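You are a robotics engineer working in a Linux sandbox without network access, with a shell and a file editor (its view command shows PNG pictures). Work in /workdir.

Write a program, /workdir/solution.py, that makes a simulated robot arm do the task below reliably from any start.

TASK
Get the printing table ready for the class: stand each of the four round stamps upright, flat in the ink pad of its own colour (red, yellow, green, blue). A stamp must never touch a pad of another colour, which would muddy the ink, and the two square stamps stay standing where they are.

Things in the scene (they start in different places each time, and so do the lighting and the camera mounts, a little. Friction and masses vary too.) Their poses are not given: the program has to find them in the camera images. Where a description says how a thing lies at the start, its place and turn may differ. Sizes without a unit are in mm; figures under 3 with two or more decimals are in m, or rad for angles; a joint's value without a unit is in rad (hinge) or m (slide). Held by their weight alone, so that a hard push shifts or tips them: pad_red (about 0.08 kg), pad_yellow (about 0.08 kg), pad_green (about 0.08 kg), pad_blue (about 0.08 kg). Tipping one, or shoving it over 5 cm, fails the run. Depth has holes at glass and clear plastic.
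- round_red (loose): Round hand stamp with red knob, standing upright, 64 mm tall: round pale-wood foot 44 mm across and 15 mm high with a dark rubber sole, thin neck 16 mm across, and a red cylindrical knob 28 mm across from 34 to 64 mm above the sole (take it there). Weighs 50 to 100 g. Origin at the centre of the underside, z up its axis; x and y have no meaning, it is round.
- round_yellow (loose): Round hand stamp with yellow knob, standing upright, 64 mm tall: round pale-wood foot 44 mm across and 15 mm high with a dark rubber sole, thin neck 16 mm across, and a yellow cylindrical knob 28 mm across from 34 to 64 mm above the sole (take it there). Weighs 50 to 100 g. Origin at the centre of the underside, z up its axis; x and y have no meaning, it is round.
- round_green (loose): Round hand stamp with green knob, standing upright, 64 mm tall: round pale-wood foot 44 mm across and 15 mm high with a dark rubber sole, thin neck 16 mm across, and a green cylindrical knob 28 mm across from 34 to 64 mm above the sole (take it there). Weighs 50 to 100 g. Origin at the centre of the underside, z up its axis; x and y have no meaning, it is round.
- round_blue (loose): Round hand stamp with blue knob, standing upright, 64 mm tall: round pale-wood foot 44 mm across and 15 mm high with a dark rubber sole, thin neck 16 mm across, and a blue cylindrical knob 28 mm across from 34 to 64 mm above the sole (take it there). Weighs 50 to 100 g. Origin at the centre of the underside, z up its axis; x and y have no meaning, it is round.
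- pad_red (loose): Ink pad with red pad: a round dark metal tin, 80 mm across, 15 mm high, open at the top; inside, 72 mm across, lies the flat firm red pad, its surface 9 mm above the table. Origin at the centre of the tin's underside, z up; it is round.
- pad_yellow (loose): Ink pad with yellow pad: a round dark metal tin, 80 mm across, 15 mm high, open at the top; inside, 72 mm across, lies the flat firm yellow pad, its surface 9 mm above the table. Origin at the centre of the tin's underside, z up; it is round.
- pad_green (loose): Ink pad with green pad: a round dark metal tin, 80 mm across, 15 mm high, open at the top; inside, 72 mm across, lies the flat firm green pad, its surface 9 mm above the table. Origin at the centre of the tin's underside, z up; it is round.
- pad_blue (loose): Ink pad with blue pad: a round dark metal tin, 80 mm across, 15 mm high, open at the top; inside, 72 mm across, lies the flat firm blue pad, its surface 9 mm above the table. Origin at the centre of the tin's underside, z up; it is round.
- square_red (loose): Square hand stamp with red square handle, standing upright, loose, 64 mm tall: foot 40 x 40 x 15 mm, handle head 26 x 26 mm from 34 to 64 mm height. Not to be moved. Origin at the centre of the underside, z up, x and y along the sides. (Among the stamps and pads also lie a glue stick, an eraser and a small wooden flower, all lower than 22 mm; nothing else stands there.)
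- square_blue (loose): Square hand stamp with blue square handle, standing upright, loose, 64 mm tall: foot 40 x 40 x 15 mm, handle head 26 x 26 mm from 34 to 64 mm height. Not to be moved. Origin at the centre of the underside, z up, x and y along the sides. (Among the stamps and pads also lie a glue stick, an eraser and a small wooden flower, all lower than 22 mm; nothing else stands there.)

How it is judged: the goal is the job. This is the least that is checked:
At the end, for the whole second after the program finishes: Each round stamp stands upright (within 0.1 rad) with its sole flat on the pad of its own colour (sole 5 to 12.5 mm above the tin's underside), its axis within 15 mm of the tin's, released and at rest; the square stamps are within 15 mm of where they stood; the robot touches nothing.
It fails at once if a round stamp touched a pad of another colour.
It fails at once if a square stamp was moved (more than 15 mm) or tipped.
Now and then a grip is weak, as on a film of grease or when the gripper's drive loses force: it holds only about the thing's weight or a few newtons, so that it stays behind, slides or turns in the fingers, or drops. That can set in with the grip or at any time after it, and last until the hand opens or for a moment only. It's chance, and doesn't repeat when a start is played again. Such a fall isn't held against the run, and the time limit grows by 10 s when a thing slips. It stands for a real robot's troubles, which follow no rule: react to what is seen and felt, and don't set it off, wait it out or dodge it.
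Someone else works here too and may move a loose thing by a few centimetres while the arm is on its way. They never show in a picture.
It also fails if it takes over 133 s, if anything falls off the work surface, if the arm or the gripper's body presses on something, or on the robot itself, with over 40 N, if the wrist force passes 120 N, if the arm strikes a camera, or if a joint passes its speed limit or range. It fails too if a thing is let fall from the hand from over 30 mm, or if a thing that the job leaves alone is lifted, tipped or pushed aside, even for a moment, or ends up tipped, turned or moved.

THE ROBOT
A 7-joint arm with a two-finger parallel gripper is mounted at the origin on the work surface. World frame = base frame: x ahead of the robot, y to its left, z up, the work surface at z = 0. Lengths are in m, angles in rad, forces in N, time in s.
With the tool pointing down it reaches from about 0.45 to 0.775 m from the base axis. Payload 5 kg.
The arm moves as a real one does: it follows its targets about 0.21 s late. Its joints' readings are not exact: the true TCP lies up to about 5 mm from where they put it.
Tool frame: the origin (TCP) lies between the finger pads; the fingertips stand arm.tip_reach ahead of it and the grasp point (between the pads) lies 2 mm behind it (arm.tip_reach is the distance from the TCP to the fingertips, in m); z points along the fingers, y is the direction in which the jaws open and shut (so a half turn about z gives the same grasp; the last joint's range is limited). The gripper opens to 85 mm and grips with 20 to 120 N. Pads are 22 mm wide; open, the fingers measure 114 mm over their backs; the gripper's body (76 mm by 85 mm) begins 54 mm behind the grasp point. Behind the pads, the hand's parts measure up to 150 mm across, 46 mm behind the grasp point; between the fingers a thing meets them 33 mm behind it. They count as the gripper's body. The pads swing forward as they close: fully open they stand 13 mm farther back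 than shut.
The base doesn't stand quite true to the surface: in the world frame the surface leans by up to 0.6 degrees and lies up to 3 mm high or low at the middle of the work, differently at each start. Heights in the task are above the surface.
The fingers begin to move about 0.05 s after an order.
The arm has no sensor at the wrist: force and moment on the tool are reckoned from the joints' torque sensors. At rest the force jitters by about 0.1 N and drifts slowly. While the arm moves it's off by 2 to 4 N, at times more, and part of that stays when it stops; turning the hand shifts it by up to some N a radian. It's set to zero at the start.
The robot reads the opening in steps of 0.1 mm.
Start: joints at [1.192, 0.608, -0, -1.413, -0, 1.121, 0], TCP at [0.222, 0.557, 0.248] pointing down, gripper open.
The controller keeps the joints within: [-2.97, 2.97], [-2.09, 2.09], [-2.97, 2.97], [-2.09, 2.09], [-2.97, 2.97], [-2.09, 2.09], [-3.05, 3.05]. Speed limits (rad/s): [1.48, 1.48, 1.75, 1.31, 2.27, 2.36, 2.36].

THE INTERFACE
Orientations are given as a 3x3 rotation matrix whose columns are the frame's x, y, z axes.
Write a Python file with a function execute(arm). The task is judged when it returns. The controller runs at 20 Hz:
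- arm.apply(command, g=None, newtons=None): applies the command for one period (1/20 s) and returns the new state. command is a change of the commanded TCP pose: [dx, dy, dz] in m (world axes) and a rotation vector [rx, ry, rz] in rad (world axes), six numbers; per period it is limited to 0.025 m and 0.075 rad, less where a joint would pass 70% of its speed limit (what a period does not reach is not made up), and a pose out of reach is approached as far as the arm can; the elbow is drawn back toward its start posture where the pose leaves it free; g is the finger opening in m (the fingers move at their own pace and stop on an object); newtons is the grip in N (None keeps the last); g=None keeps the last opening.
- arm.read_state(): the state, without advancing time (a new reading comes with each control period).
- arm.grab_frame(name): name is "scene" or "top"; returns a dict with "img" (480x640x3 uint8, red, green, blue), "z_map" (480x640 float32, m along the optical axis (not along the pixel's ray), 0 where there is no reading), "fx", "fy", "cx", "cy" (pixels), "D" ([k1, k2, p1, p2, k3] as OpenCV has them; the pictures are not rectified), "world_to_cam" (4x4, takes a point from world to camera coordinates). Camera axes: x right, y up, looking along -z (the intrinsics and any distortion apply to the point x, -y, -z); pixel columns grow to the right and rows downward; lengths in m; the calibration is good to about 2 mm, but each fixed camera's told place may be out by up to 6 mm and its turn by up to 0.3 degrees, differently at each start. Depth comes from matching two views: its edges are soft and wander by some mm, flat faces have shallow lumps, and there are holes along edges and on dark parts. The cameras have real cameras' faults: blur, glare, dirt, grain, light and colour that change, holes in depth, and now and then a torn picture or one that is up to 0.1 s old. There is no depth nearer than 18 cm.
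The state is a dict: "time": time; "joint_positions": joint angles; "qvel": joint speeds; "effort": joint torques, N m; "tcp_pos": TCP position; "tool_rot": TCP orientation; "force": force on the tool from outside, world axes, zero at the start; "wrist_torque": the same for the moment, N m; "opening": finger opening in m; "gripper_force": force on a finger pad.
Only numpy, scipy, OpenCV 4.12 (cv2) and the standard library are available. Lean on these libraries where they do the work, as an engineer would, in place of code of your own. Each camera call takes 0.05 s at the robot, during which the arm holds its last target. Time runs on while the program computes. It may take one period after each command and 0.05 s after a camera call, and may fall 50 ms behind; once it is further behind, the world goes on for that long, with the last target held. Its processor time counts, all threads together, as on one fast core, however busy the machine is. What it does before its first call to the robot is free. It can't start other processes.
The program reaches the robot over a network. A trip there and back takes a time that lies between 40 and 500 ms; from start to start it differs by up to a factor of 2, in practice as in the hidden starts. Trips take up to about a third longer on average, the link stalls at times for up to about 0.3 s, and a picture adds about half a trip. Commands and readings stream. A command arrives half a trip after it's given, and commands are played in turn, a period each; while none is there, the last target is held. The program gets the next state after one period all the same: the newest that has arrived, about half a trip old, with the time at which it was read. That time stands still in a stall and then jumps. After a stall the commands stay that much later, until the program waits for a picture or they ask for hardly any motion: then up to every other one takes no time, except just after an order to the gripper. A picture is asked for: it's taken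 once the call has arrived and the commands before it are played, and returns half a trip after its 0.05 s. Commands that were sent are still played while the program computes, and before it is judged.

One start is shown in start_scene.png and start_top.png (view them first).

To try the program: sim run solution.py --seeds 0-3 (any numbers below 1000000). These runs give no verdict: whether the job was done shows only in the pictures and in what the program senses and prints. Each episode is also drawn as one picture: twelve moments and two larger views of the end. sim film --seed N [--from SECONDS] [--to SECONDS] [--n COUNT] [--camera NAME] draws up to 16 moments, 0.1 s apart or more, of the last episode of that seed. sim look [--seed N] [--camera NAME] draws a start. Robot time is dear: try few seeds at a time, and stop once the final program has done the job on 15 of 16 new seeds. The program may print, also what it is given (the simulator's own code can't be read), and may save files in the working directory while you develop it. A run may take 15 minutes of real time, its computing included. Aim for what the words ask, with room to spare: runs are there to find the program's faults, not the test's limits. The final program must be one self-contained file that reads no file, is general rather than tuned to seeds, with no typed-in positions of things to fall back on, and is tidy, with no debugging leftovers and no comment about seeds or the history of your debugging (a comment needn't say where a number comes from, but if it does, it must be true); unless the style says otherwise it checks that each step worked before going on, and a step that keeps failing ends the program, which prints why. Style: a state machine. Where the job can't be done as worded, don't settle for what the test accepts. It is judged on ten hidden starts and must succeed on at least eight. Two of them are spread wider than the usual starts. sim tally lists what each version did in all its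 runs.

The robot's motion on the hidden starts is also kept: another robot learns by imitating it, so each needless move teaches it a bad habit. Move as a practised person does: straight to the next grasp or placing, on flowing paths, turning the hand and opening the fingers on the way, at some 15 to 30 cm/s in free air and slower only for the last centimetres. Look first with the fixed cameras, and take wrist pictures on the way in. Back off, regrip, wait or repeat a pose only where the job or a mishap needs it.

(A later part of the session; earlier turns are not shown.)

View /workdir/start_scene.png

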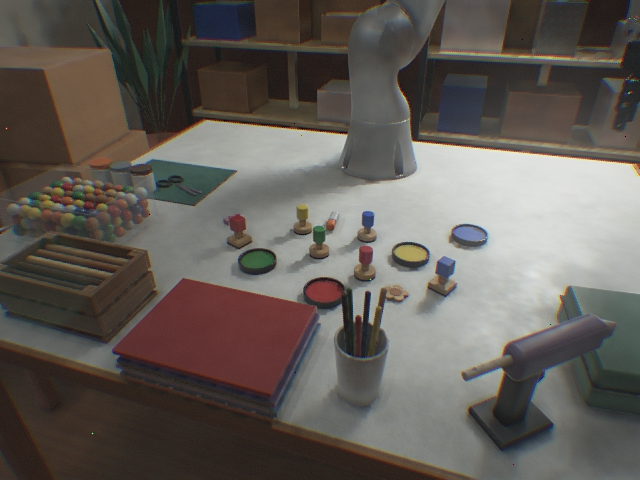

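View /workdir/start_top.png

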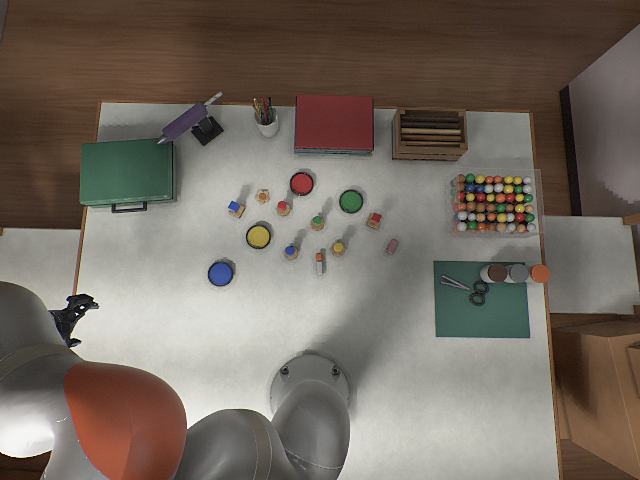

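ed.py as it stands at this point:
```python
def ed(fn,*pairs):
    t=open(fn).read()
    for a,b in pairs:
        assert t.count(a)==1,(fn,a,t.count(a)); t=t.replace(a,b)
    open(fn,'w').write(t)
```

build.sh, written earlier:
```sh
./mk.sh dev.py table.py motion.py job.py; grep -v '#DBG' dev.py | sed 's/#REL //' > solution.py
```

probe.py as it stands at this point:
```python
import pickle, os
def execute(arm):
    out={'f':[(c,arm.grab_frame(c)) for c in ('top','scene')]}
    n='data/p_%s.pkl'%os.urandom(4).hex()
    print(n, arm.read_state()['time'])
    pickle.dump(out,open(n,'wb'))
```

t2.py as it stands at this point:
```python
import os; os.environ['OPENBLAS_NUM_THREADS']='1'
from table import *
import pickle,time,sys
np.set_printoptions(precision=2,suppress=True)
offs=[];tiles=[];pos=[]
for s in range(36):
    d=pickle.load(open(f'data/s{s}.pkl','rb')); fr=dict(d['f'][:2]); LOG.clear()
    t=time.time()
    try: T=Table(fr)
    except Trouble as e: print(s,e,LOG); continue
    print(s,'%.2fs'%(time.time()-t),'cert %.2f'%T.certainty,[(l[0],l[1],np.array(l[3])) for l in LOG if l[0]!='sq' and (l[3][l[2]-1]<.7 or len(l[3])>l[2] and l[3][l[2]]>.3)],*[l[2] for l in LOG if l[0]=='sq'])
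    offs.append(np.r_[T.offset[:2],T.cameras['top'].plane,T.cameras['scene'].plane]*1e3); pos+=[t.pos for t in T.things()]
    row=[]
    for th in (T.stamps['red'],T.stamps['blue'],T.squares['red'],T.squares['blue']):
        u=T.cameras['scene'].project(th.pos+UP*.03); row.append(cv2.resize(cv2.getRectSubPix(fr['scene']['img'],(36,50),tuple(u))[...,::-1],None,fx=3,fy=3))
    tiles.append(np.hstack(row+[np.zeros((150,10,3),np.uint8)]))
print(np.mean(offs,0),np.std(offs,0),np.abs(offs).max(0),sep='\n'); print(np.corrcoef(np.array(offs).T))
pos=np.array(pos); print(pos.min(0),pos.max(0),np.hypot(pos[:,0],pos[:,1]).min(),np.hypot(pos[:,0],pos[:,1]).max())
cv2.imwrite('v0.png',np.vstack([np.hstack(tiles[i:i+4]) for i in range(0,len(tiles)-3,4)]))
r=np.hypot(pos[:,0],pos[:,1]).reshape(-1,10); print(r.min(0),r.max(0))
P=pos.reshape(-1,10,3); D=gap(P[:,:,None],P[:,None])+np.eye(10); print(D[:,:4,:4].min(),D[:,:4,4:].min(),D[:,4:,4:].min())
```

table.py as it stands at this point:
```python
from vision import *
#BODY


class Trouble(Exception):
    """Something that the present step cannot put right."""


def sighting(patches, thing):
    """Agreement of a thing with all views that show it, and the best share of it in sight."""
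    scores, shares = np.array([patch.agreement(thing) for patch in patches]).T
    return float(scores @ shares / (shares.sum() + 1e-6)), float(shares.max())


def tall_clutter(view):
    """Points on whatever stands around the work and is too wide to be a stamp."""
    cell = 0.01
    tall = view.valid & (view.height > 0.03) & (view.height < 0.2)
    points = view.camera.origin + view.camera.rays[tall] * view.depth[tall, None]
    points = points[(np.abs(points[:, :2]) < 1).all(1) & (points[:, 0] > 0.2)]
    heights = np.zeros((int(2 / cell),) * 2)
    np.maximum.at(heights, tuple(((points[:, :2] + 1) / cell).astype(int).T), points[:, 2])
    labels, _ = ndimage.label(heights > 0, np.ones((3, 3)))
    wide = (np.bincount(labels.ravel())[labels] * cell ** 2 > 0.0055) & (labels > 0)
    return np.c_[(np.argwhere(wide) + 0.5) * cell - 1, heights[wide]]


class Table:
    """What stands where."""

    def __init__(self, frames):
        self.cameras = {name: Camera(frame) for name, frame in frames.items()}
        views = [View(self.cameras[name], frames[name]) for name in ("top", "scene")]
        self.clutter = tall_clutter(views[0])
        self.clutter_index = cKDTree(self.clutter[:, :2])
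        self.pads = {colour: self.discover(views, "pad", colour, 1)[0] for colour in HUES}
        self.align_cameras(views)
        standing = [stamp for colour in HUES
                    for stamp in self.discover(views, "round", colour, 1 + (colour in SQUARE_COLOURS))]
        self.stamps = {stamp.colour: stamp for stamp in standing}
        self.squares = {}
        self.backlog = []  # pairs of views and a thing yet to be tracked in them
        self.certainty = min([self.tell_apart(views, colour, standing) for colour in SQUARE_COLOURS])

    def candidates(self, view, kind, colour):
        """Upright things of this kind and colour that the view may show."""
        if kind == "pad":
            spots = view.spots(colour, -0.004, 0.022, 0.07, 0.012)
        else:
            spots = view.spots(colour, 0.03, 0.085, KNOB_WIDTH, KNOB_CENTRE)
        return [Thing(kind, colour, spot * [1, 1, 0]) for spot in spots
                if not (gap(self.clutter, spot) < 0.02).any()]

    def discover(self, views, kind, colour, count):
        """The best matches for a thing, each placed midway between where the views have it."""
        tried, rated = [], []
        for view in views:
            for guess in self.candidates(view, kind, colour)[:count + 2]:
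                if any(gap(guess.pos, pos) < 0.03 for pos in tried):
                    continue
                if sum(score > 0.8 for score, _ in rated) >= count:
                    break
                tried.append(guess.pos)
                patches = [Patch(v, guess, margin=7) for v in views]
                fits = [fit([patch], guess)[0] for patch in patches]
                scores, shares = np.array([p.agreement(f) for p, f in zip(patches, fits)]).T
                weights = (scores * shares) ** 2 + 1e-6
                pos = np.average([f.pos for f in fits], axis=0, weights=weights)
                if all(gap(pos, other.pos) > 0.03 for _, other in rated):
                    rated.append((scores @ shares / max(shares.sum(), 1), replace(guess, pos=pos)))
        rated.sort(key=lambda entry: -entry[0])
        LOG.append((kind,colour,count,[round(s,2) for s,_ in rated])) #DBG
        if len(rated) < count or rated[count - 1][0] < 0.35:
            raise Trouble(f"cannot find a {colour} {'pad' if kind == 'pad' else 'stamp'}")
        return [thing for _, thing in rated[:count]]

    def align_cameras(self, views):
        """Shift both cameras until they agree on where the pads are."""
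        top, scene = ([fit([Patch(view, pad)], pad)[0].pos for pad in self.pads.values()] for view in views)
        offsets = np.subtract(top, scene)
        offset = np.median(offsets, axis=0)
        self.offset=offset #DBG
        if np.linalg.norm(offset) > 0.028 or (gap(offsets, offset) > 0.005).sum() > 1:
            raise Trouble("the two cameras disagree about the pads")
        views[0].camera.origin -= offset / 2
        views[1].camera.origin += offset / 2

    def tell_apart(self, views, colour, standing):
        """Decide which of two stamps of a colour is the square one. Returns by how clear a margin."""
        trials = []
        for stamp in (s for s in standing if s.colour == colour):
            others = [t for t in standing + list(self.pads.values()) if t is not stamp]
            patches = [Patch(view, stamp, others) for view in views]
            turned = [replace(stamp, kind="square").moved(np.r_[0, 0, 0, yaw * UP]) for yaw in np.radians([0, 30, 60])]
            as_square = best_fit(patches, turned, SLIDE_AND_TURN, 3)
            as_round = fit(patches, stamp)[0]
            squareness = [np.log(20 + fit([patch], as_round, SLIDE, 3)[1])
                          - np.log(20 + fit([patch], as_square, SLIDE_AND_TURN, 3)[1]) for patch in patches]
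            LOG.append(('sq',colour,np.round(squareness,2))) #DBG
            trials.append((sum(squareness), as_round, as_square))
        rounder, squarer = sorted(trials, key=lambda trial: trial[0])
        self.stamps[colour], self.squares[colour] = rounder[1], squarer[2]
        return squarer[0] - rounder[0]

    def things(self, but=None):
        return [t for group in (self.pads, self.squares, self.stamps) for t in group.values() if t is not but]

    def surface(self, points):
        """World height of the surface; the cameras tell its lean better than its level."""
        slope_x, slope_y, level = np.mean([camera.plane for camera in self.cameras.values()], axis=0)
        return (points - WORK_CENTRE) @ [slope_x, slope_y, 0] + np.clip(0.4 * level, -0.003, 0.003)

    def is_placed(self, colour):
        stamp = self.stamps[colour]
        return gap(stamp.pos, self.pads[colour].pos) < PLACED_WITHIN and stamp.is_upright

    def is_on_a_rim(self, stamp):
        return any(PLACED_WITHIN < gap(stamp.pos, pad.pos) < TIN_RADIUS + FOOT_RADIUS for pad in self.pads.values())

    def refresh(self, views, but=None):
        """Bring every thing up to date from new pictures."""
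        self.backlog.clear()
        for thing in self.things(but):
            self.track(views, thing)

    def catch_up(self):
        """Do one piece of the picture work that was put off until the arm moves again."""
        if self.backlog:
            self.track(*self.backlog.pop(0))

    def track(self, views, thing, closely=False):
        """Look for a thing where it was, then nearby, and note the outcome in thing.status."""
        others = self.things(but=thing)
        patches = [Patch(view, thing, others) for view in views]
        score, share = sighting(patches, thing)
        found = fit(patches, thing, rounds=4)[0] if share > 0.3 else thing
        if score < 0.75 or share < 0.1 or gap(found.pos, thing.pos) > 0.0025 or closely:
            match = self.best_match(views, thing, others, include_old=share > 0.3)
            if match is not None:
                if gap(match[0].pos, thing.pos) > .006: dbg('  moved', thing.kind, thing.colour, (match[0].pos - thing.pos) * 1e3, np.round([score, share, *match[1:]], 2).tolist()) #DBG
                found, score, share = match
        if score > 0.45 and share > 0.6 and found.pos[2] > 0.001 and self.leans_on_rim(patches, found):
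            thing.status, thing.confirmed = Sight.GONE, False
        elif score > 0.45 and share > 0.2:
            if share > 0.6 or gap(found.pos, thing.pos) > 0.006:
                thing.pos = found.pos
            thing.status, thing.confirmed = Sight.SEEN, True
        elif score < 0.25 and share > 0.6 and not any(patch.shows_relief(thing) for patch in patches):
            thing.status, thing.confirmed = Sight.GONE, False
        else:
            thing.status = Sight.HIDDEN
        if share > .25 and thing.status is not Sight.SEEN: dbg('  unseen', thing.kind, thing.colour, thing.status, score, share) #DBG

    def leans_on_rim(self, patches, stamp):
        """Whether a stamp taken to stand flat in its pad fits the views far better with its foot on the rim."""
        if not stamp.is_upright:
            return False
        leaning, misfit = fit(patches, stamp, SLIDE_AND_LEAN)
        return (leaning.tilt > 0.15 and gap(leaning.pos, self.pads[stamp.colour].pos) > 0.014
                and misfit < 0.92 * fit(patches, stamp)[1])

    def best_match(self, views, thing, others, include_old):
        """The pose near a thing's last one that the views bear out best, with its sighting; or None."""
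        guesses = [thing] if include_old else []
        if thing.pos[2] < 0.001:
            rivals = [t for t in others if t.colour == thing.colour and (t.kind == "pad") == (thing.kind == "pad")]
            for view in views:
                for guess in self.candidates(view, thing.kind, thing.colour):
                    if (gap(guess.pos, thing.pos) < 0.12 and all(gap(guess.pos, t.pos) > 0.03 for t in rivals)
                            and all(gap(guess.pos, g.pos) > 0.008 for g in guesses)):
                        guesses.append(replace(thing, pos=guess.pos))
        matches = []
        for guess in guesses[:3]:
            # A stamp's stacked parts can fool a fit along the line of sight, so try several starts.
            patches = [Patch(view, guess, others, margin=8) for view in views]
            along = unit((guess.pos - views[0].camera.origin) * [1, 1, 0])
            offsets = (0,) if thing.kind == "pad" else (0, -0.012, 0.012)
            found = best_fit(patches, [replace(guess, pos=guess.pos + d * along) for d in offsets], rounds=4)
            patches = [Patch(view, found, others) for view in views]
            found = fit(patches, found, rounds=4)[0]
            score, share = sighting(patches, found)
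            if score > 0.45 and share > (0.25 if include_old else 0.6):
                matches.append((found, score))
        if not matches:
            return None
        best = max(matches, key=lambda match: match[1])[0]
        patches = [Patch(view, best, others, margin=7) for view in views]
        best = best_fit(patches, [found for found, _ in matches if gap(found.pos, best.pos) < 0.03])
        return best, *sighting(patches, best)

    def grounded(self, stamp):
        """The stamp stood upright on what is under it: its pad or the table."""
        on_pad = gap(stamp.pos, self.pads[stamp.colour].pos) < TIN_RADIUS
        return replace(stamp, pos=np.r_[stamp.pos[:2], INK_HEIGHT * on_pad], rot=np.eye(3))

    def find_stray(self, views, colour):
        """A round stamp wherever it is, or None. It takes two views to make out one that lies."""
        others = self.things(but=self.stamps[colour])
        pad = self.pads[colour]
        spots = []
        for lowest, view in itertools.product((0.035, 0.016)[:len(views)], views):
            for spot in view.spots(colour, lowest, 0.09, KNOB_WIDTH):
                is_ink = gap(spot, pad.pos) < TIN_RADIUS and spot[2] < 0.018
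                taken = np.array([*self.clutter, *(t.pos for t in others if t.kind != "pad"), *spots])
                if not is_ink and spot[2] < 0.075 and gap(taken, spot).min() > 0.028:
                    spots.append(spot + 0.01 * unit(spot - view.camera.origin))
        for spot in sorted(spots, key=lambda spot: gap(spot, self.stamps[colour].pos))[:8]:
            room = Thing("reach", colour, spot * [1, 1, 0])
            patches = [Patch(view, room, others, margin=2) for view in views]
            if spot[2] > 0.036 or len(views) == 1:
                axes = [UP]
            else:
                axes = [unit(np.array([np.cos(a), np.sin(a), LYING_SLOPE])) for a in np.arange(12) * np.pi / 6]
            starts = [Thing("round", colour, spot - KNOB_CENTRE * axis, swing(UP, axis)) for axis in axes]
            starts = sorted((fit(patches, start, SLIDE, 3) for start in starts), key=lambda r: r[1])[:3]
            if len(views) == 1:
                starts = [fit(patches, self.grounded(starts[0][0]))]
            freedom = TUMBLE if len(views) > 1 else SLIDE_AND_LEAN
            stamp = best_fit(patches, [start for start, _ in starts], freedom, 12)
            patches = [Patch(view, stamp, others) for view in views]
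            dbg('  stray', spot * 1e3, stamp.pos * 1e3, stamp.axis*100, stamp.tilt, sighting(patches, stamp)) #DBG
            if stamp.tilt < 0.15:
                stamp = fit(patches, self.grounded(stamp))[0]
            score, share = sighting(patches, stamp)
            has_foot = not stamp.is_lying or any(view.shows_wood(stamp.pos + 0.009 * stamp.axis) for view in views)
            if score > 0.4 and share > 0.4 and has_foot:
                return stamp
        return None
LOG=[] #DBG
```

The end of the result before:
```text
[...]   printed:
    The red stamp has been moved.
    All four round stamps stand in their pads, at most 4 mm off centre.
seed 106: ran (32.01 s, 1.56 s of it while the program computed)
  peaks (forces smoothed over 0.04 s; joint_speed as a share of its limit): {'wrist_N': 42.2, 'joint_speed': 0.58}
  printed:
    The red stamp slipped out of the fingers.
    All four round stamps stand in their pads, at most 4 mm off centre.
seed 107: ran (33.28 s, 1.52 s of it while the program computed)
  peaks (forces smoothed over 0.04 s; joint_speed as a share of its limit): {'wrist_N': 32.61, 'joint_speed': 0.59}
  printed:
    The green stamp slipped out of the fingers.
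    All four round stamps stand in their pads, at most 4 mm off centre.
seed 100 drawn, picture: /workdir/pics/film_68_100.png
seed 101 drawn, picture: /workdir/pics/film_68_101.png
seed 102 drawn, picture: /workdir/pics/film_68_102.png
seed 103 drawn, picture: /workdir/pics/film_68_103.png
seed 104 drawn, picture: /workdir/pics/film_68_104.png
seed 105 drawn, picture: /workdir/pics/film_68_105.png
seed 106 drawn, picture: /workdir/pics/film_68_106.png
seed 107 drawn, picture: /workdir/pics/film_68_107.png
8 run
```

```bash
cd /workdir; cat > ends.py <<'E'
import cv2,sys,numpy as np
ims=[]
for f in sys.argv[1:]:
    im=cv2.resize(cv2.imread(f)[815:1005,730:1140],None,fx=2.3,fy=2.3,interpolation=cv2.INTER_CUBIC); cv2.putText(im,f[-7:-4],(5,25),0,.9,(0,255,255),2); ims.append(im)
cv2.imwrite('v0.png',np.vstack([np.hstack(ims[i:i+2]) for i in range(0,len(ims),2)]))
E
python3 ends.py pics/film_68_10*.png
sed "s/for c in ('top','scene')/for c in ('top','scene')*4/" probe.py > probe4.py; mv $(sim run probe4.py --seeds 103 | grep -o 'data/p_.*pkl') data/s103.pkl
python3 - <<'E'
from dev import *
import pickle
np.set_printoptions(precision=2)
F=pickle.load(open('data/s103.pkl','rb'))['f']
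for i in range(0,8,2):
    LOG.clear(); fr=dict(F[i:i+2]); T=Table(fr); print('%.2f'%T.certainty,[(l[1],l[2]) for l in LOG if l[0]=='sq'])
cv2.imwrite('v1.png',np.vstack([np.hstack([cv2.resize(cv2.getRectSubPix(fr[n]['img'],(44,44),tuple(T.cameras[n].project(th.pos+UP*.03)))[...,::-1],None,fx=7,fy=7) for th in (T.stamps['red'],T.squares['red'],T.stamps['blue'],T.squares['blue'])]) for n in fr]))
E
```

View /workdir/v0.png

View /workdir/v1.png

```text
0.11 [('red', array([-0.14, -0.24])), ('red', array([-0.2 , -0.07])), ('blue', array([-0.16, -0.14])), ('blue', array([0.08, 0.28]))]
Traceback (most recent call last):
  File "<stdin>", line 6, in <module>
  File "/workdir/dev.py", line 402, in __init__
    for stamp in self.discover(views, "round", colour, 1 + (colour in SQUARE_COLOURS))]
                 ~~~~~~~~~~~~~^^^^^^^^^^^^^^^^^^^^^^^^^^^^^^^^^^^^^^^^^^^^^^^^^^^^^^^^
  File "/workdir/dev.py", line 437, in discover
    raise Trouble(f"cannot find a {colour} {'pad' if kind == 'pad' else 'stamp'}")
dev.Trouble: cannot find a red stamp
```

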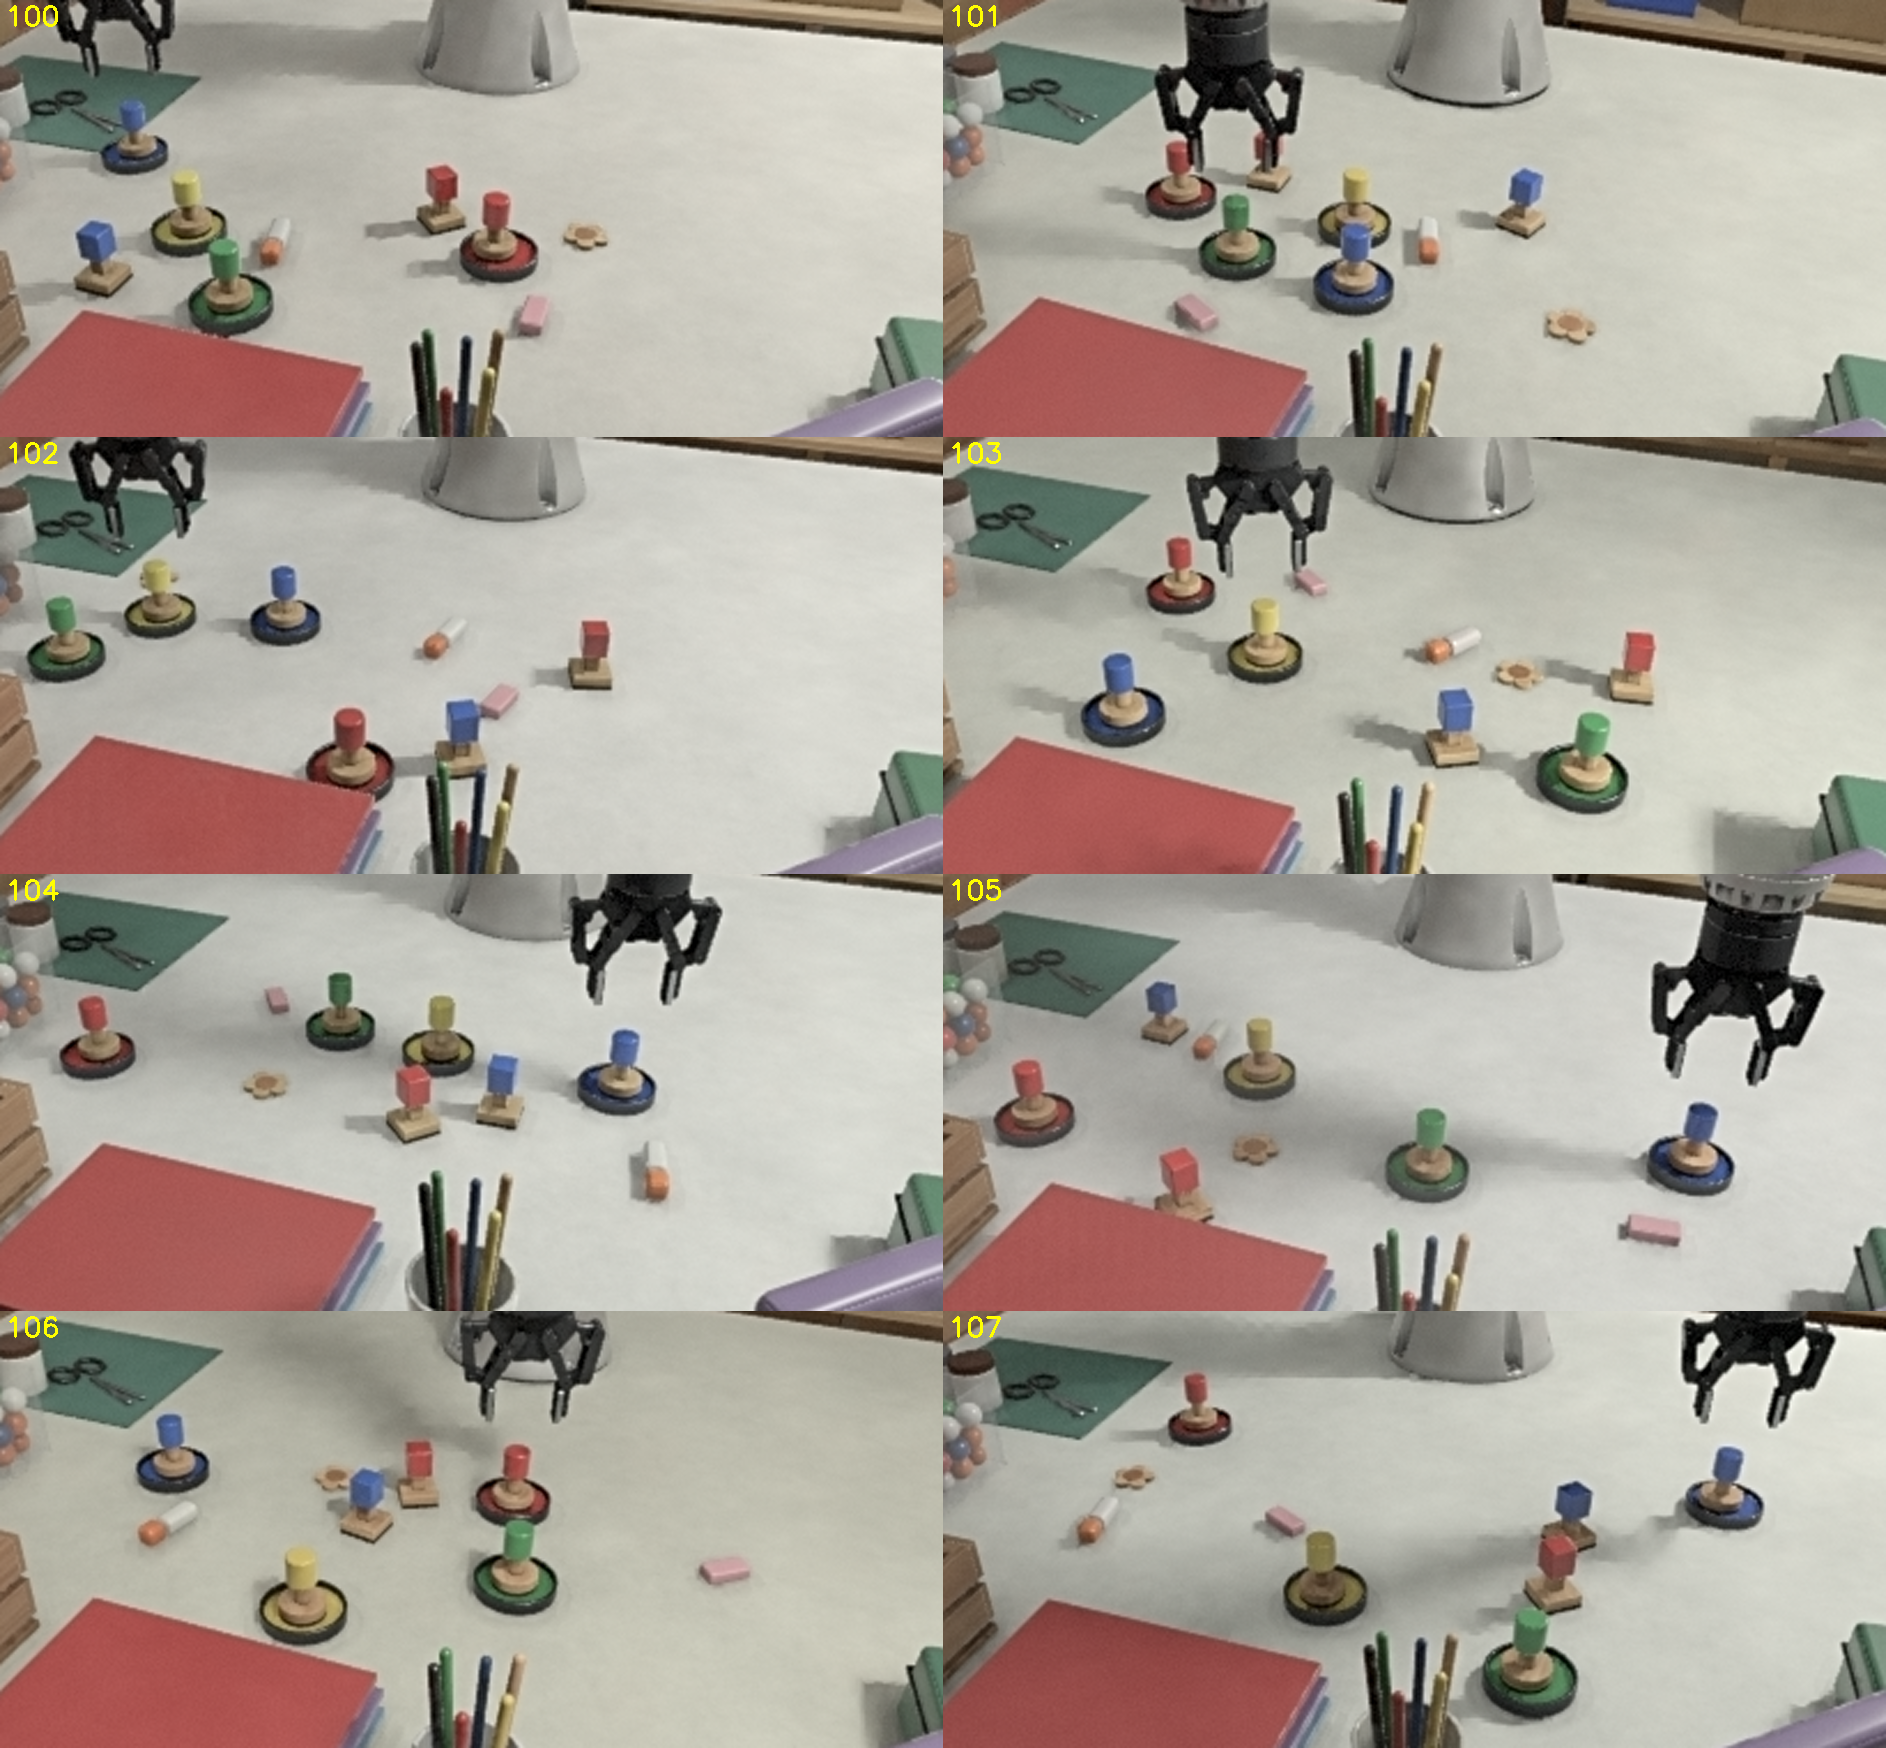

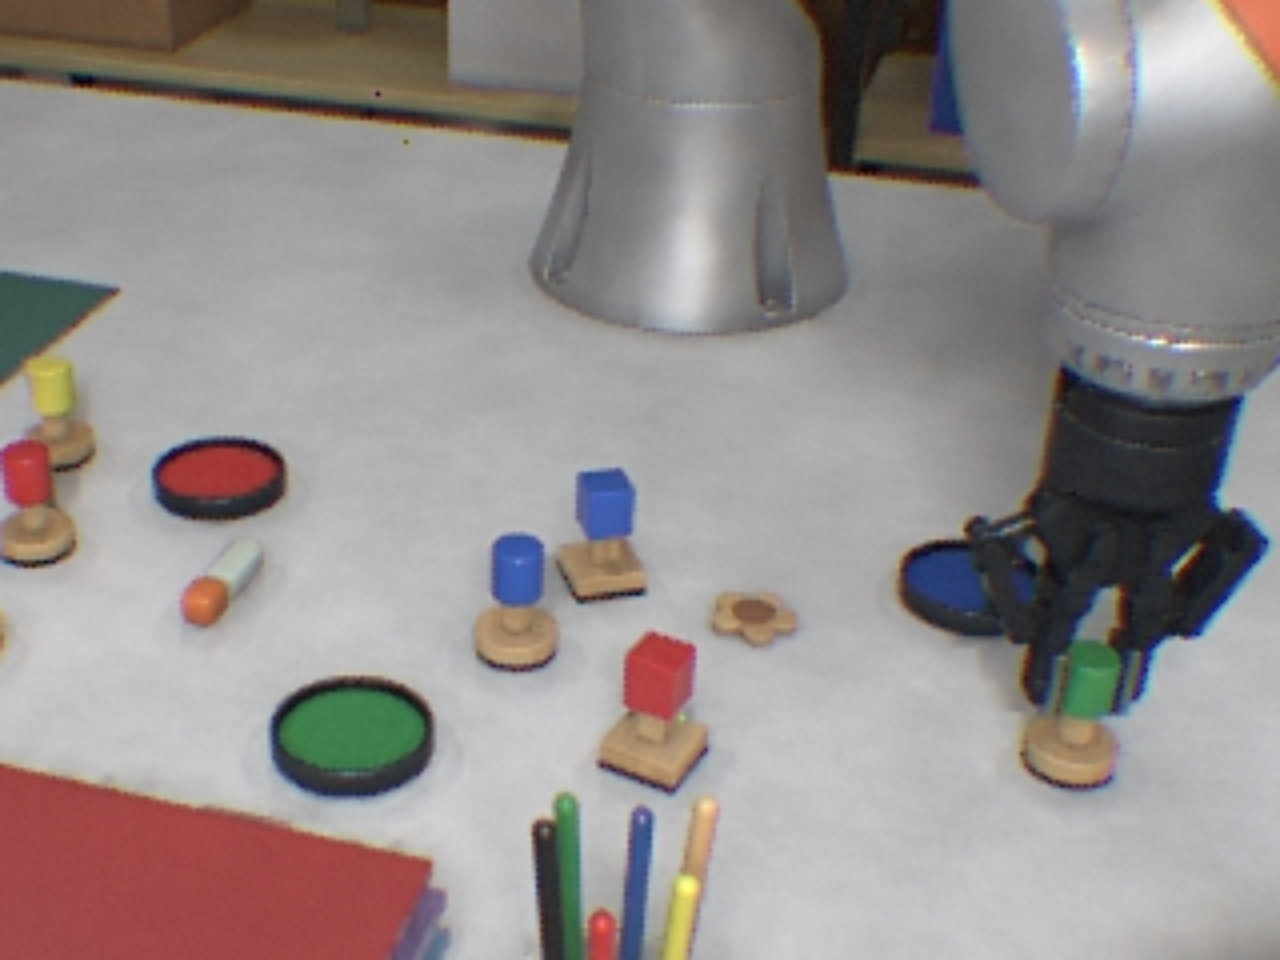

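```bash
cd /workdir; python3 - <<'E'
from dev import *
import pickle
F=pickle.load(open('data/s103.pkl','rb'))['f']
T=Table(dict(F[:2])); print(LOG,T.stamps['red'].pos*1e3,T.squares['red'].pos*1e3)
ims=[]
for i in (0,2):
    V=[View(T.cameras[n],f) for n,f in F[i:i+2]]; T.clutter=tall_clutter(V[0])
    for v in V: print([p*1e3 for p in v.spots('red',.03,.085,.028,.049)],[t.pos*1e3 for t in T.candidates(v,'round','red')])
    row=[]
    for v,sl in zip(V,(np.s_[150:310,180:420],np.s_[170:330,260:500])):
        hv=cv2.applyColorMap(np.clip((v.height+.01)/.1*255,0,255).astype(np.uint8),cv2.COLORMAP_TURBO); hv[~v.valid]=0
        row+=[np.clip(v.rgb[sl][...,::-1]*170,0,255).astype(np.uint8),hv[sl]]
    ims.append(np.hstack(row))
cv2.imwrite('v1.png',cv2.resize(np.vstack(ims),None,fx=2,fy=2))
E
```

View /workdir/v1.png

```text
[('pad', 'red', 1, [np.float64(0.99)]), ('pad', 'yellow', 1, [np.float64(1.0)]), ('pad', 'green', 1, [np.float64(0.96)]), ('pad', 'blue', 1, [np.float64(0.96)]), ('round', 'red', 2, [np.float64(0.96), np.float64(0.63), np.float64(0.0)]), ('round', 'yellow', 1, [np.float64(0.99)]), ('round', 'green', 1, [np.float64(0.82)]), ('round', 'blue', 2, [np.float64(0.99), np.float64(0.94)]), ('sq', 'red', array([-0.1, -0.2])), ('sq', 'red', array([-0.2, -0.1])), ('sq', 'blue', array([-0.2, -0.1])), ('sq', 'blue', array([0.1, 0.3]))] [689.3 -44.7   0. ] [431.  298.3   0. ]
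[array([690.6, -43.8,  49. ]), array([ 624.6, -531.1,   49. ]), array([ 625.3, -467.4,   49. ]), array([ 784.2, -174.8,   49. ]), array([791. ,  55.1,  49. ]), array([ 376.1, -594.8,   49. ]), array([ 586.3, -448.3,   49. ]), array([ 581.8, -546.2,   49. ]), array([783. , -12.9,  49. ]), array([782.1, -74.4,  49. ]), array([ 539.4, -570.7,   49. ]), array([782.5, -45.3,  49. ]), array([ 511.4, -511.4,   49. ]), array([ 525. , -446.6,   49. ]), array([432. , 310.1,  49. ])] [array([690.6, -43.8,   0. ]), array([432. , 310.1,   0. ])]
[array([682.8, -47.1,  49. ]), array([433.1, 295.7,  49. ]), array([ 576.5, -572.3,   49. ]), array([769.5,  53.5,  49. ]), array([ 771. , -181.3,   49. ]), array([ 581.9, -491.1,   49. ]), array([ 587.3, -452.5,   49. ]), array([768. , -41.9,  49. ]), array([ 769.5, -114. ,   49. ]), array([768.6,   0.1,  49. ]), array([ 369.1, -598.9,   49. ]), array([811.8, 148.5,  49. ]), array([ 480.5, -576.7,   49. ])] [array([682.8, -47.1,   0. ]), array([433.1, 295.7,   0. ]), array([ 480.5, -576.7,    0. ])]
[array([690.6, -43.8,  49. ]), array([ 624.6, -531.1,   49. ]), array([ 784.2, -174.8,   49. ]), array([791. ,  55.1,  49. ]), array([ 622. , -467.1,   49. ]), array([ 376. , -597.9,   49. ]), array([ 586.3, -448.3,   49. ]), array([ 581.8, -546.2,   49. ]), array([782.9, -19.4,  49. ]), array([ 539.4, -570.7,   49. ]), array([782.2, -71.1,  49. ]), array([782.5, -48.5,  49. ]), array([ 785. , -113.3,   49. ]), array([ 511.4, -511.4,   49. ]), array([ 525. , -446.6,   49. ]), array([ 391.9, -562.5,   49. ]), array([ 370.5, -560.4,   49. ]), array([428.9, 310. ,  49. ])] [array([690.6, -43.8,   0. ]), array([428.9, 310. ,   0. ])]
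[array([425.1, 295. ,  49. ]), array([688.3, -44.4,  49. ]), array([ 576.5, -572.3,   49. ]), array([769.5,  53.5,  49. ]), array([ 771. , -181.3,   49. ]), array([ 581.9, -491.1,   49. ]), array([ 587.3, -452.5,   49. ]), array([768.1,  -5.8,  49. ]), array([769.4, -60.5,  49. ]), array([ 769.6, -122.1,   49. ]), array([770.4, -93.4,  49. ]), array([ 369.1, -598.9,   49. ]), array([ 480.5, -576.7,   49. ]), array([ 383.4, -730.8,   49. ])] [array([425.1, 295. ,   0. ]), array([688.3, -44.4,   0. ]), array([ 480.5, -576.7,    0. ])]
```

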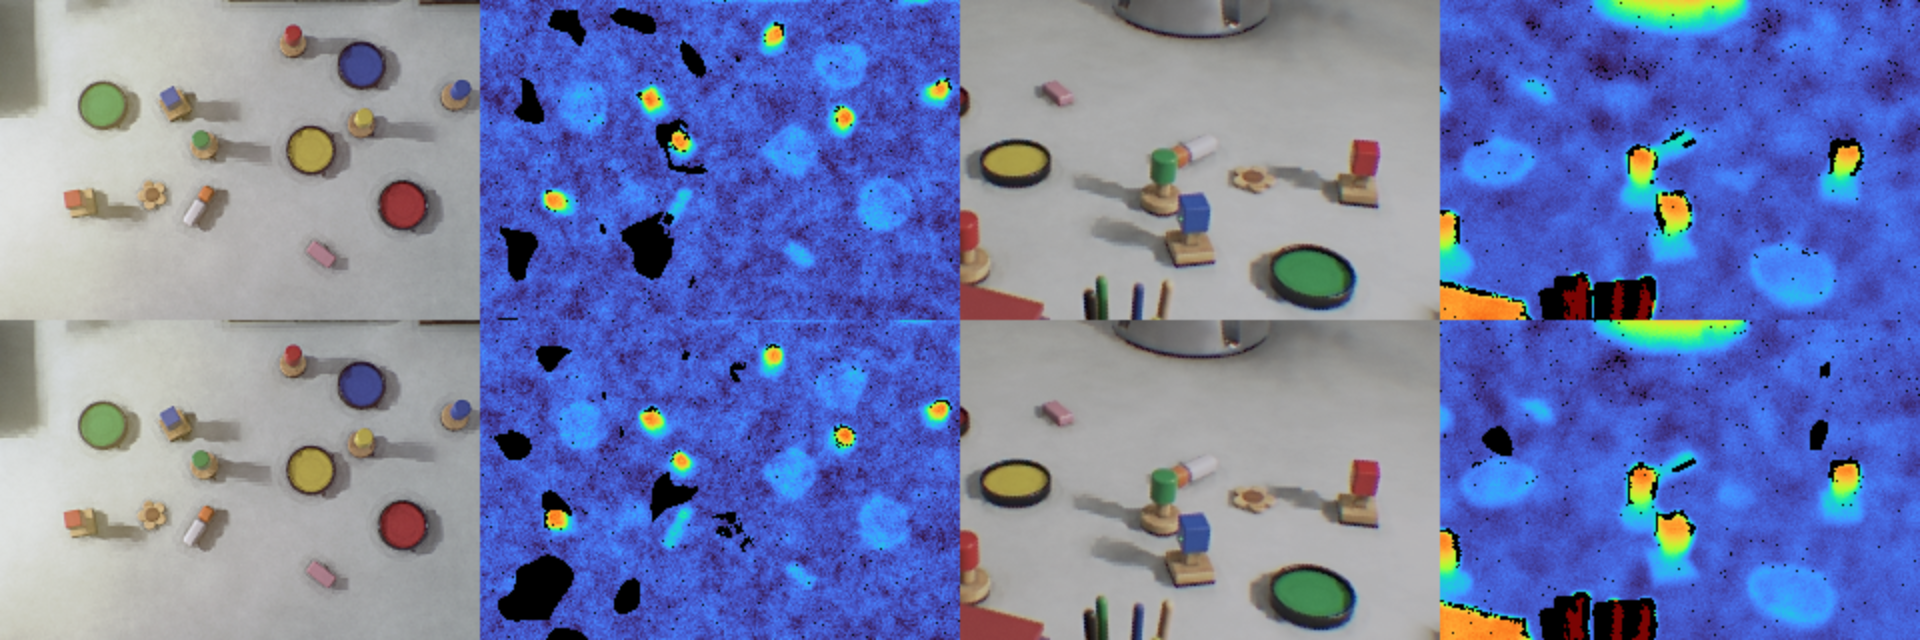

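```bash
cd /workdir; cat > t6.py <<'E'
import os; os.environ['OPENBLAS_NUM_THREADS']='1'
from dev import *
import pickle,time
from multiprocessing import Pool
def one(s):
    fr=dict(pickle.load(open(f'data/s{s}.pkl','rb'))['f'][:2]); t=time.time(); T=Table(fr); t=time.time()-t; rng=np.random.default_rng(s); out=[]
    for k in range(4):
        n=('top','scene')[k%2]; th=T.things()[rng.integers(10) if k>1 else rng.choice([4,5,6,9])]; u=T.cameras[n].project(th.mark)
        y,x=np.mgrid[:480,:640]; a=(np.exp(-((x-u[0])**2+(y-u[1])**2)/2/rng.uniform(25,70)**2)*rng.uniform(.3,.65))[...,None]
        f=dict(fr); f[n]=dict(fr[n]); f[n]['img']=np.clip(fr[n]['img']*(1-a)+a*190*rng.uniform(.8,1.1,3),0,255).astype(np.uint8)
        try: U=Table(f); e=max(gap(p.pos,q.pos) for p,q in zip(T.things(),U.things())); out.append((s,n,th.kind,th.colour,round(e*1e3),round(float(U.certainty),2)))
        except Trouble as e: out.append((s,n,th.kind,th.colour,999,0,str(e)))
    return out,T.certainty,t
R=Pool(4).map(one,list(range(36))+[103]); O=[o for r in R for o in r[0]]
bad=[o for o in O if o[4]>4 or o[5]<.12]; print(len(bad),len(O),*bad,sep='\n'); print(sorted(round(float(r[1]),2) for r in R)[:6],np.mean([r[2] for r in R]))
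E
python3 t6.py
python3 - <<'E'
from ed import ed
t=open('table.py').read()
a=t.index('    def discover('); b=t.index("        LOG.append((kind")
t=t[:a]+'''    def discover(self, views, kind, colour, count):
        """The best matches for a thing, each placed between where the views have it."""
        rated = []
        for guess in (g for view in views for g in self.candidates(view, kind, colour)[:count + 2]):
            sure = [thing.pos for score, thing in rated if score > 0.85]
            if len(sure) >= count:
                break
            if any(gap(guess.pos, pos) < 0.03 for pos in sure):
                continue
            fits, scores, shares = zip(*(home_in([view], guess) for view in views))
            weights = np.multiply(scores, shares)
            pos = np.average([found.pos for found in fits], axis=0, weights=weights ** 3 + 1e-6)
            # Glare or dirt may spoil one view, so the better one counts for more.
            rating = (weights.sum() / max(sum(shares), 1) + weights.max()) / 2
            if all(score < rating for score, other in rated if gap(pos, other.pos) < 0.035):
                rated = [entry for entry in rated if gap(pos, entry[1].pos) >= 0.035]
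                rated.append((rating, replace(guess, pos=pos)))
        rated.sort(key=lambda entry: -entry[0])
'''+t[b:]
open('table.py','w').write(t)
ed('table.py',('''def tall_clutter(''','''def home_in(views, guess, neighbours=()):
    """Fit an upright thing from a rough guess. Returns it with its sighting."""
    # A stamp's stacked parts can fool a fit along the line of sight, so try several starts.
    along = unit((guess.pos - views[0].camera.origin) * [1, 1, 0])
    starts = [replace(guess, pos=guess.pos + d * along) for d in ((0,) if guess.kind == "pad" else (0, -0.012, 0.012))]
    found = best_fit([Patch(view, guess, neighbours, margin=8) for view in views], starts, rounds=4)
    patches = [Patch(view, found, neighbours) for view in views]
    found = fit(patches, found, rounds=6)[0]
    return found, *sighting(patches, found)


def tall_clutter('''),
('''        matches = []
        for guess in guesses[:3]:
            # A stamp's stacked parts can fool a fit along the line of sight, so try several starts.
            patches = [Patch(view, guess, others, margin=8) for view in views]
            along = unit((guess.pos - views[0].camera.origin) * [1, 1, 0])
            offsets = (0,) if thing.kind == "pad" else (0, -0.012, 0.012)
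            found = best_fit(patches, [replace(guess, pos=guess.pos + d * along) for d in offsets], rounds=4)
            patches = [Patch(view, found, others) for view in views]
            found = fit(patches, found, rounds=4)[0]
            score, share = sighting(patches, found)
''','''        matches = []
        for guess in guesses[:3]:
            found, score, share = home_in(views, guess, others)
'''),("rated[count - 1][0] < 0.35","rated[count - 1][0] < 0.4"),
("best_fit(patches, turned, SLIDE_AND_TURN, 3)","best_fit(patches, turned, SLIDE_AND_TURN, 5)"))
E
bash build.sh; python3 t6.py;  python3 t2.py | grep -v "cert 0.[2-9]. \[\]" | grep cert; python3 - <<'E'
from dev import *
import pickle
F=pickle.load(open('data/s103.pkl','rb'))['f']
print([Table(dict(F[i:i+2])).certainty for i in range(0,8,2)])
E
```

```text
5
148
(15, 'top', 'pad', 'red', 450, 0.49)
(17, 'top', 'pad', 'blue', 999, 0, 'cannot find a blue pad')
(29, 'top', 'pad', 'yellow', 5, 0.63)
(103, 'scene', 'square', 'blue', 0, 0.09)
(103, 'top', 'square', 'blue', 1, 0.06)
[0.11, 0.27, 0.28, 0.28, 0.34, 0.35] 0.6580190465256974
2
148
(17, 'top', 'pad', 'blue', 999, 0, 'cannot find a blue pad')
(29, 'top', 'pad', 'yellow', 5, 0.65)
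[0.29, 0.29, 0.3, 0.34, 0.35, 0.37] 0.9366160985585805
19 1.09s cert 0.52 [('round', 'green', array([0.8 , 0.56, 0.04]))] [0.1  0.28] [-0.09 -0.21] [0.21 0.18] [-0.08 -0.05]
[np.float64(0.4673188601887741), np.float64(0.4657975158685064), np.float64(0.47409599827503346), np.float64(0.4876733984083357)]
```

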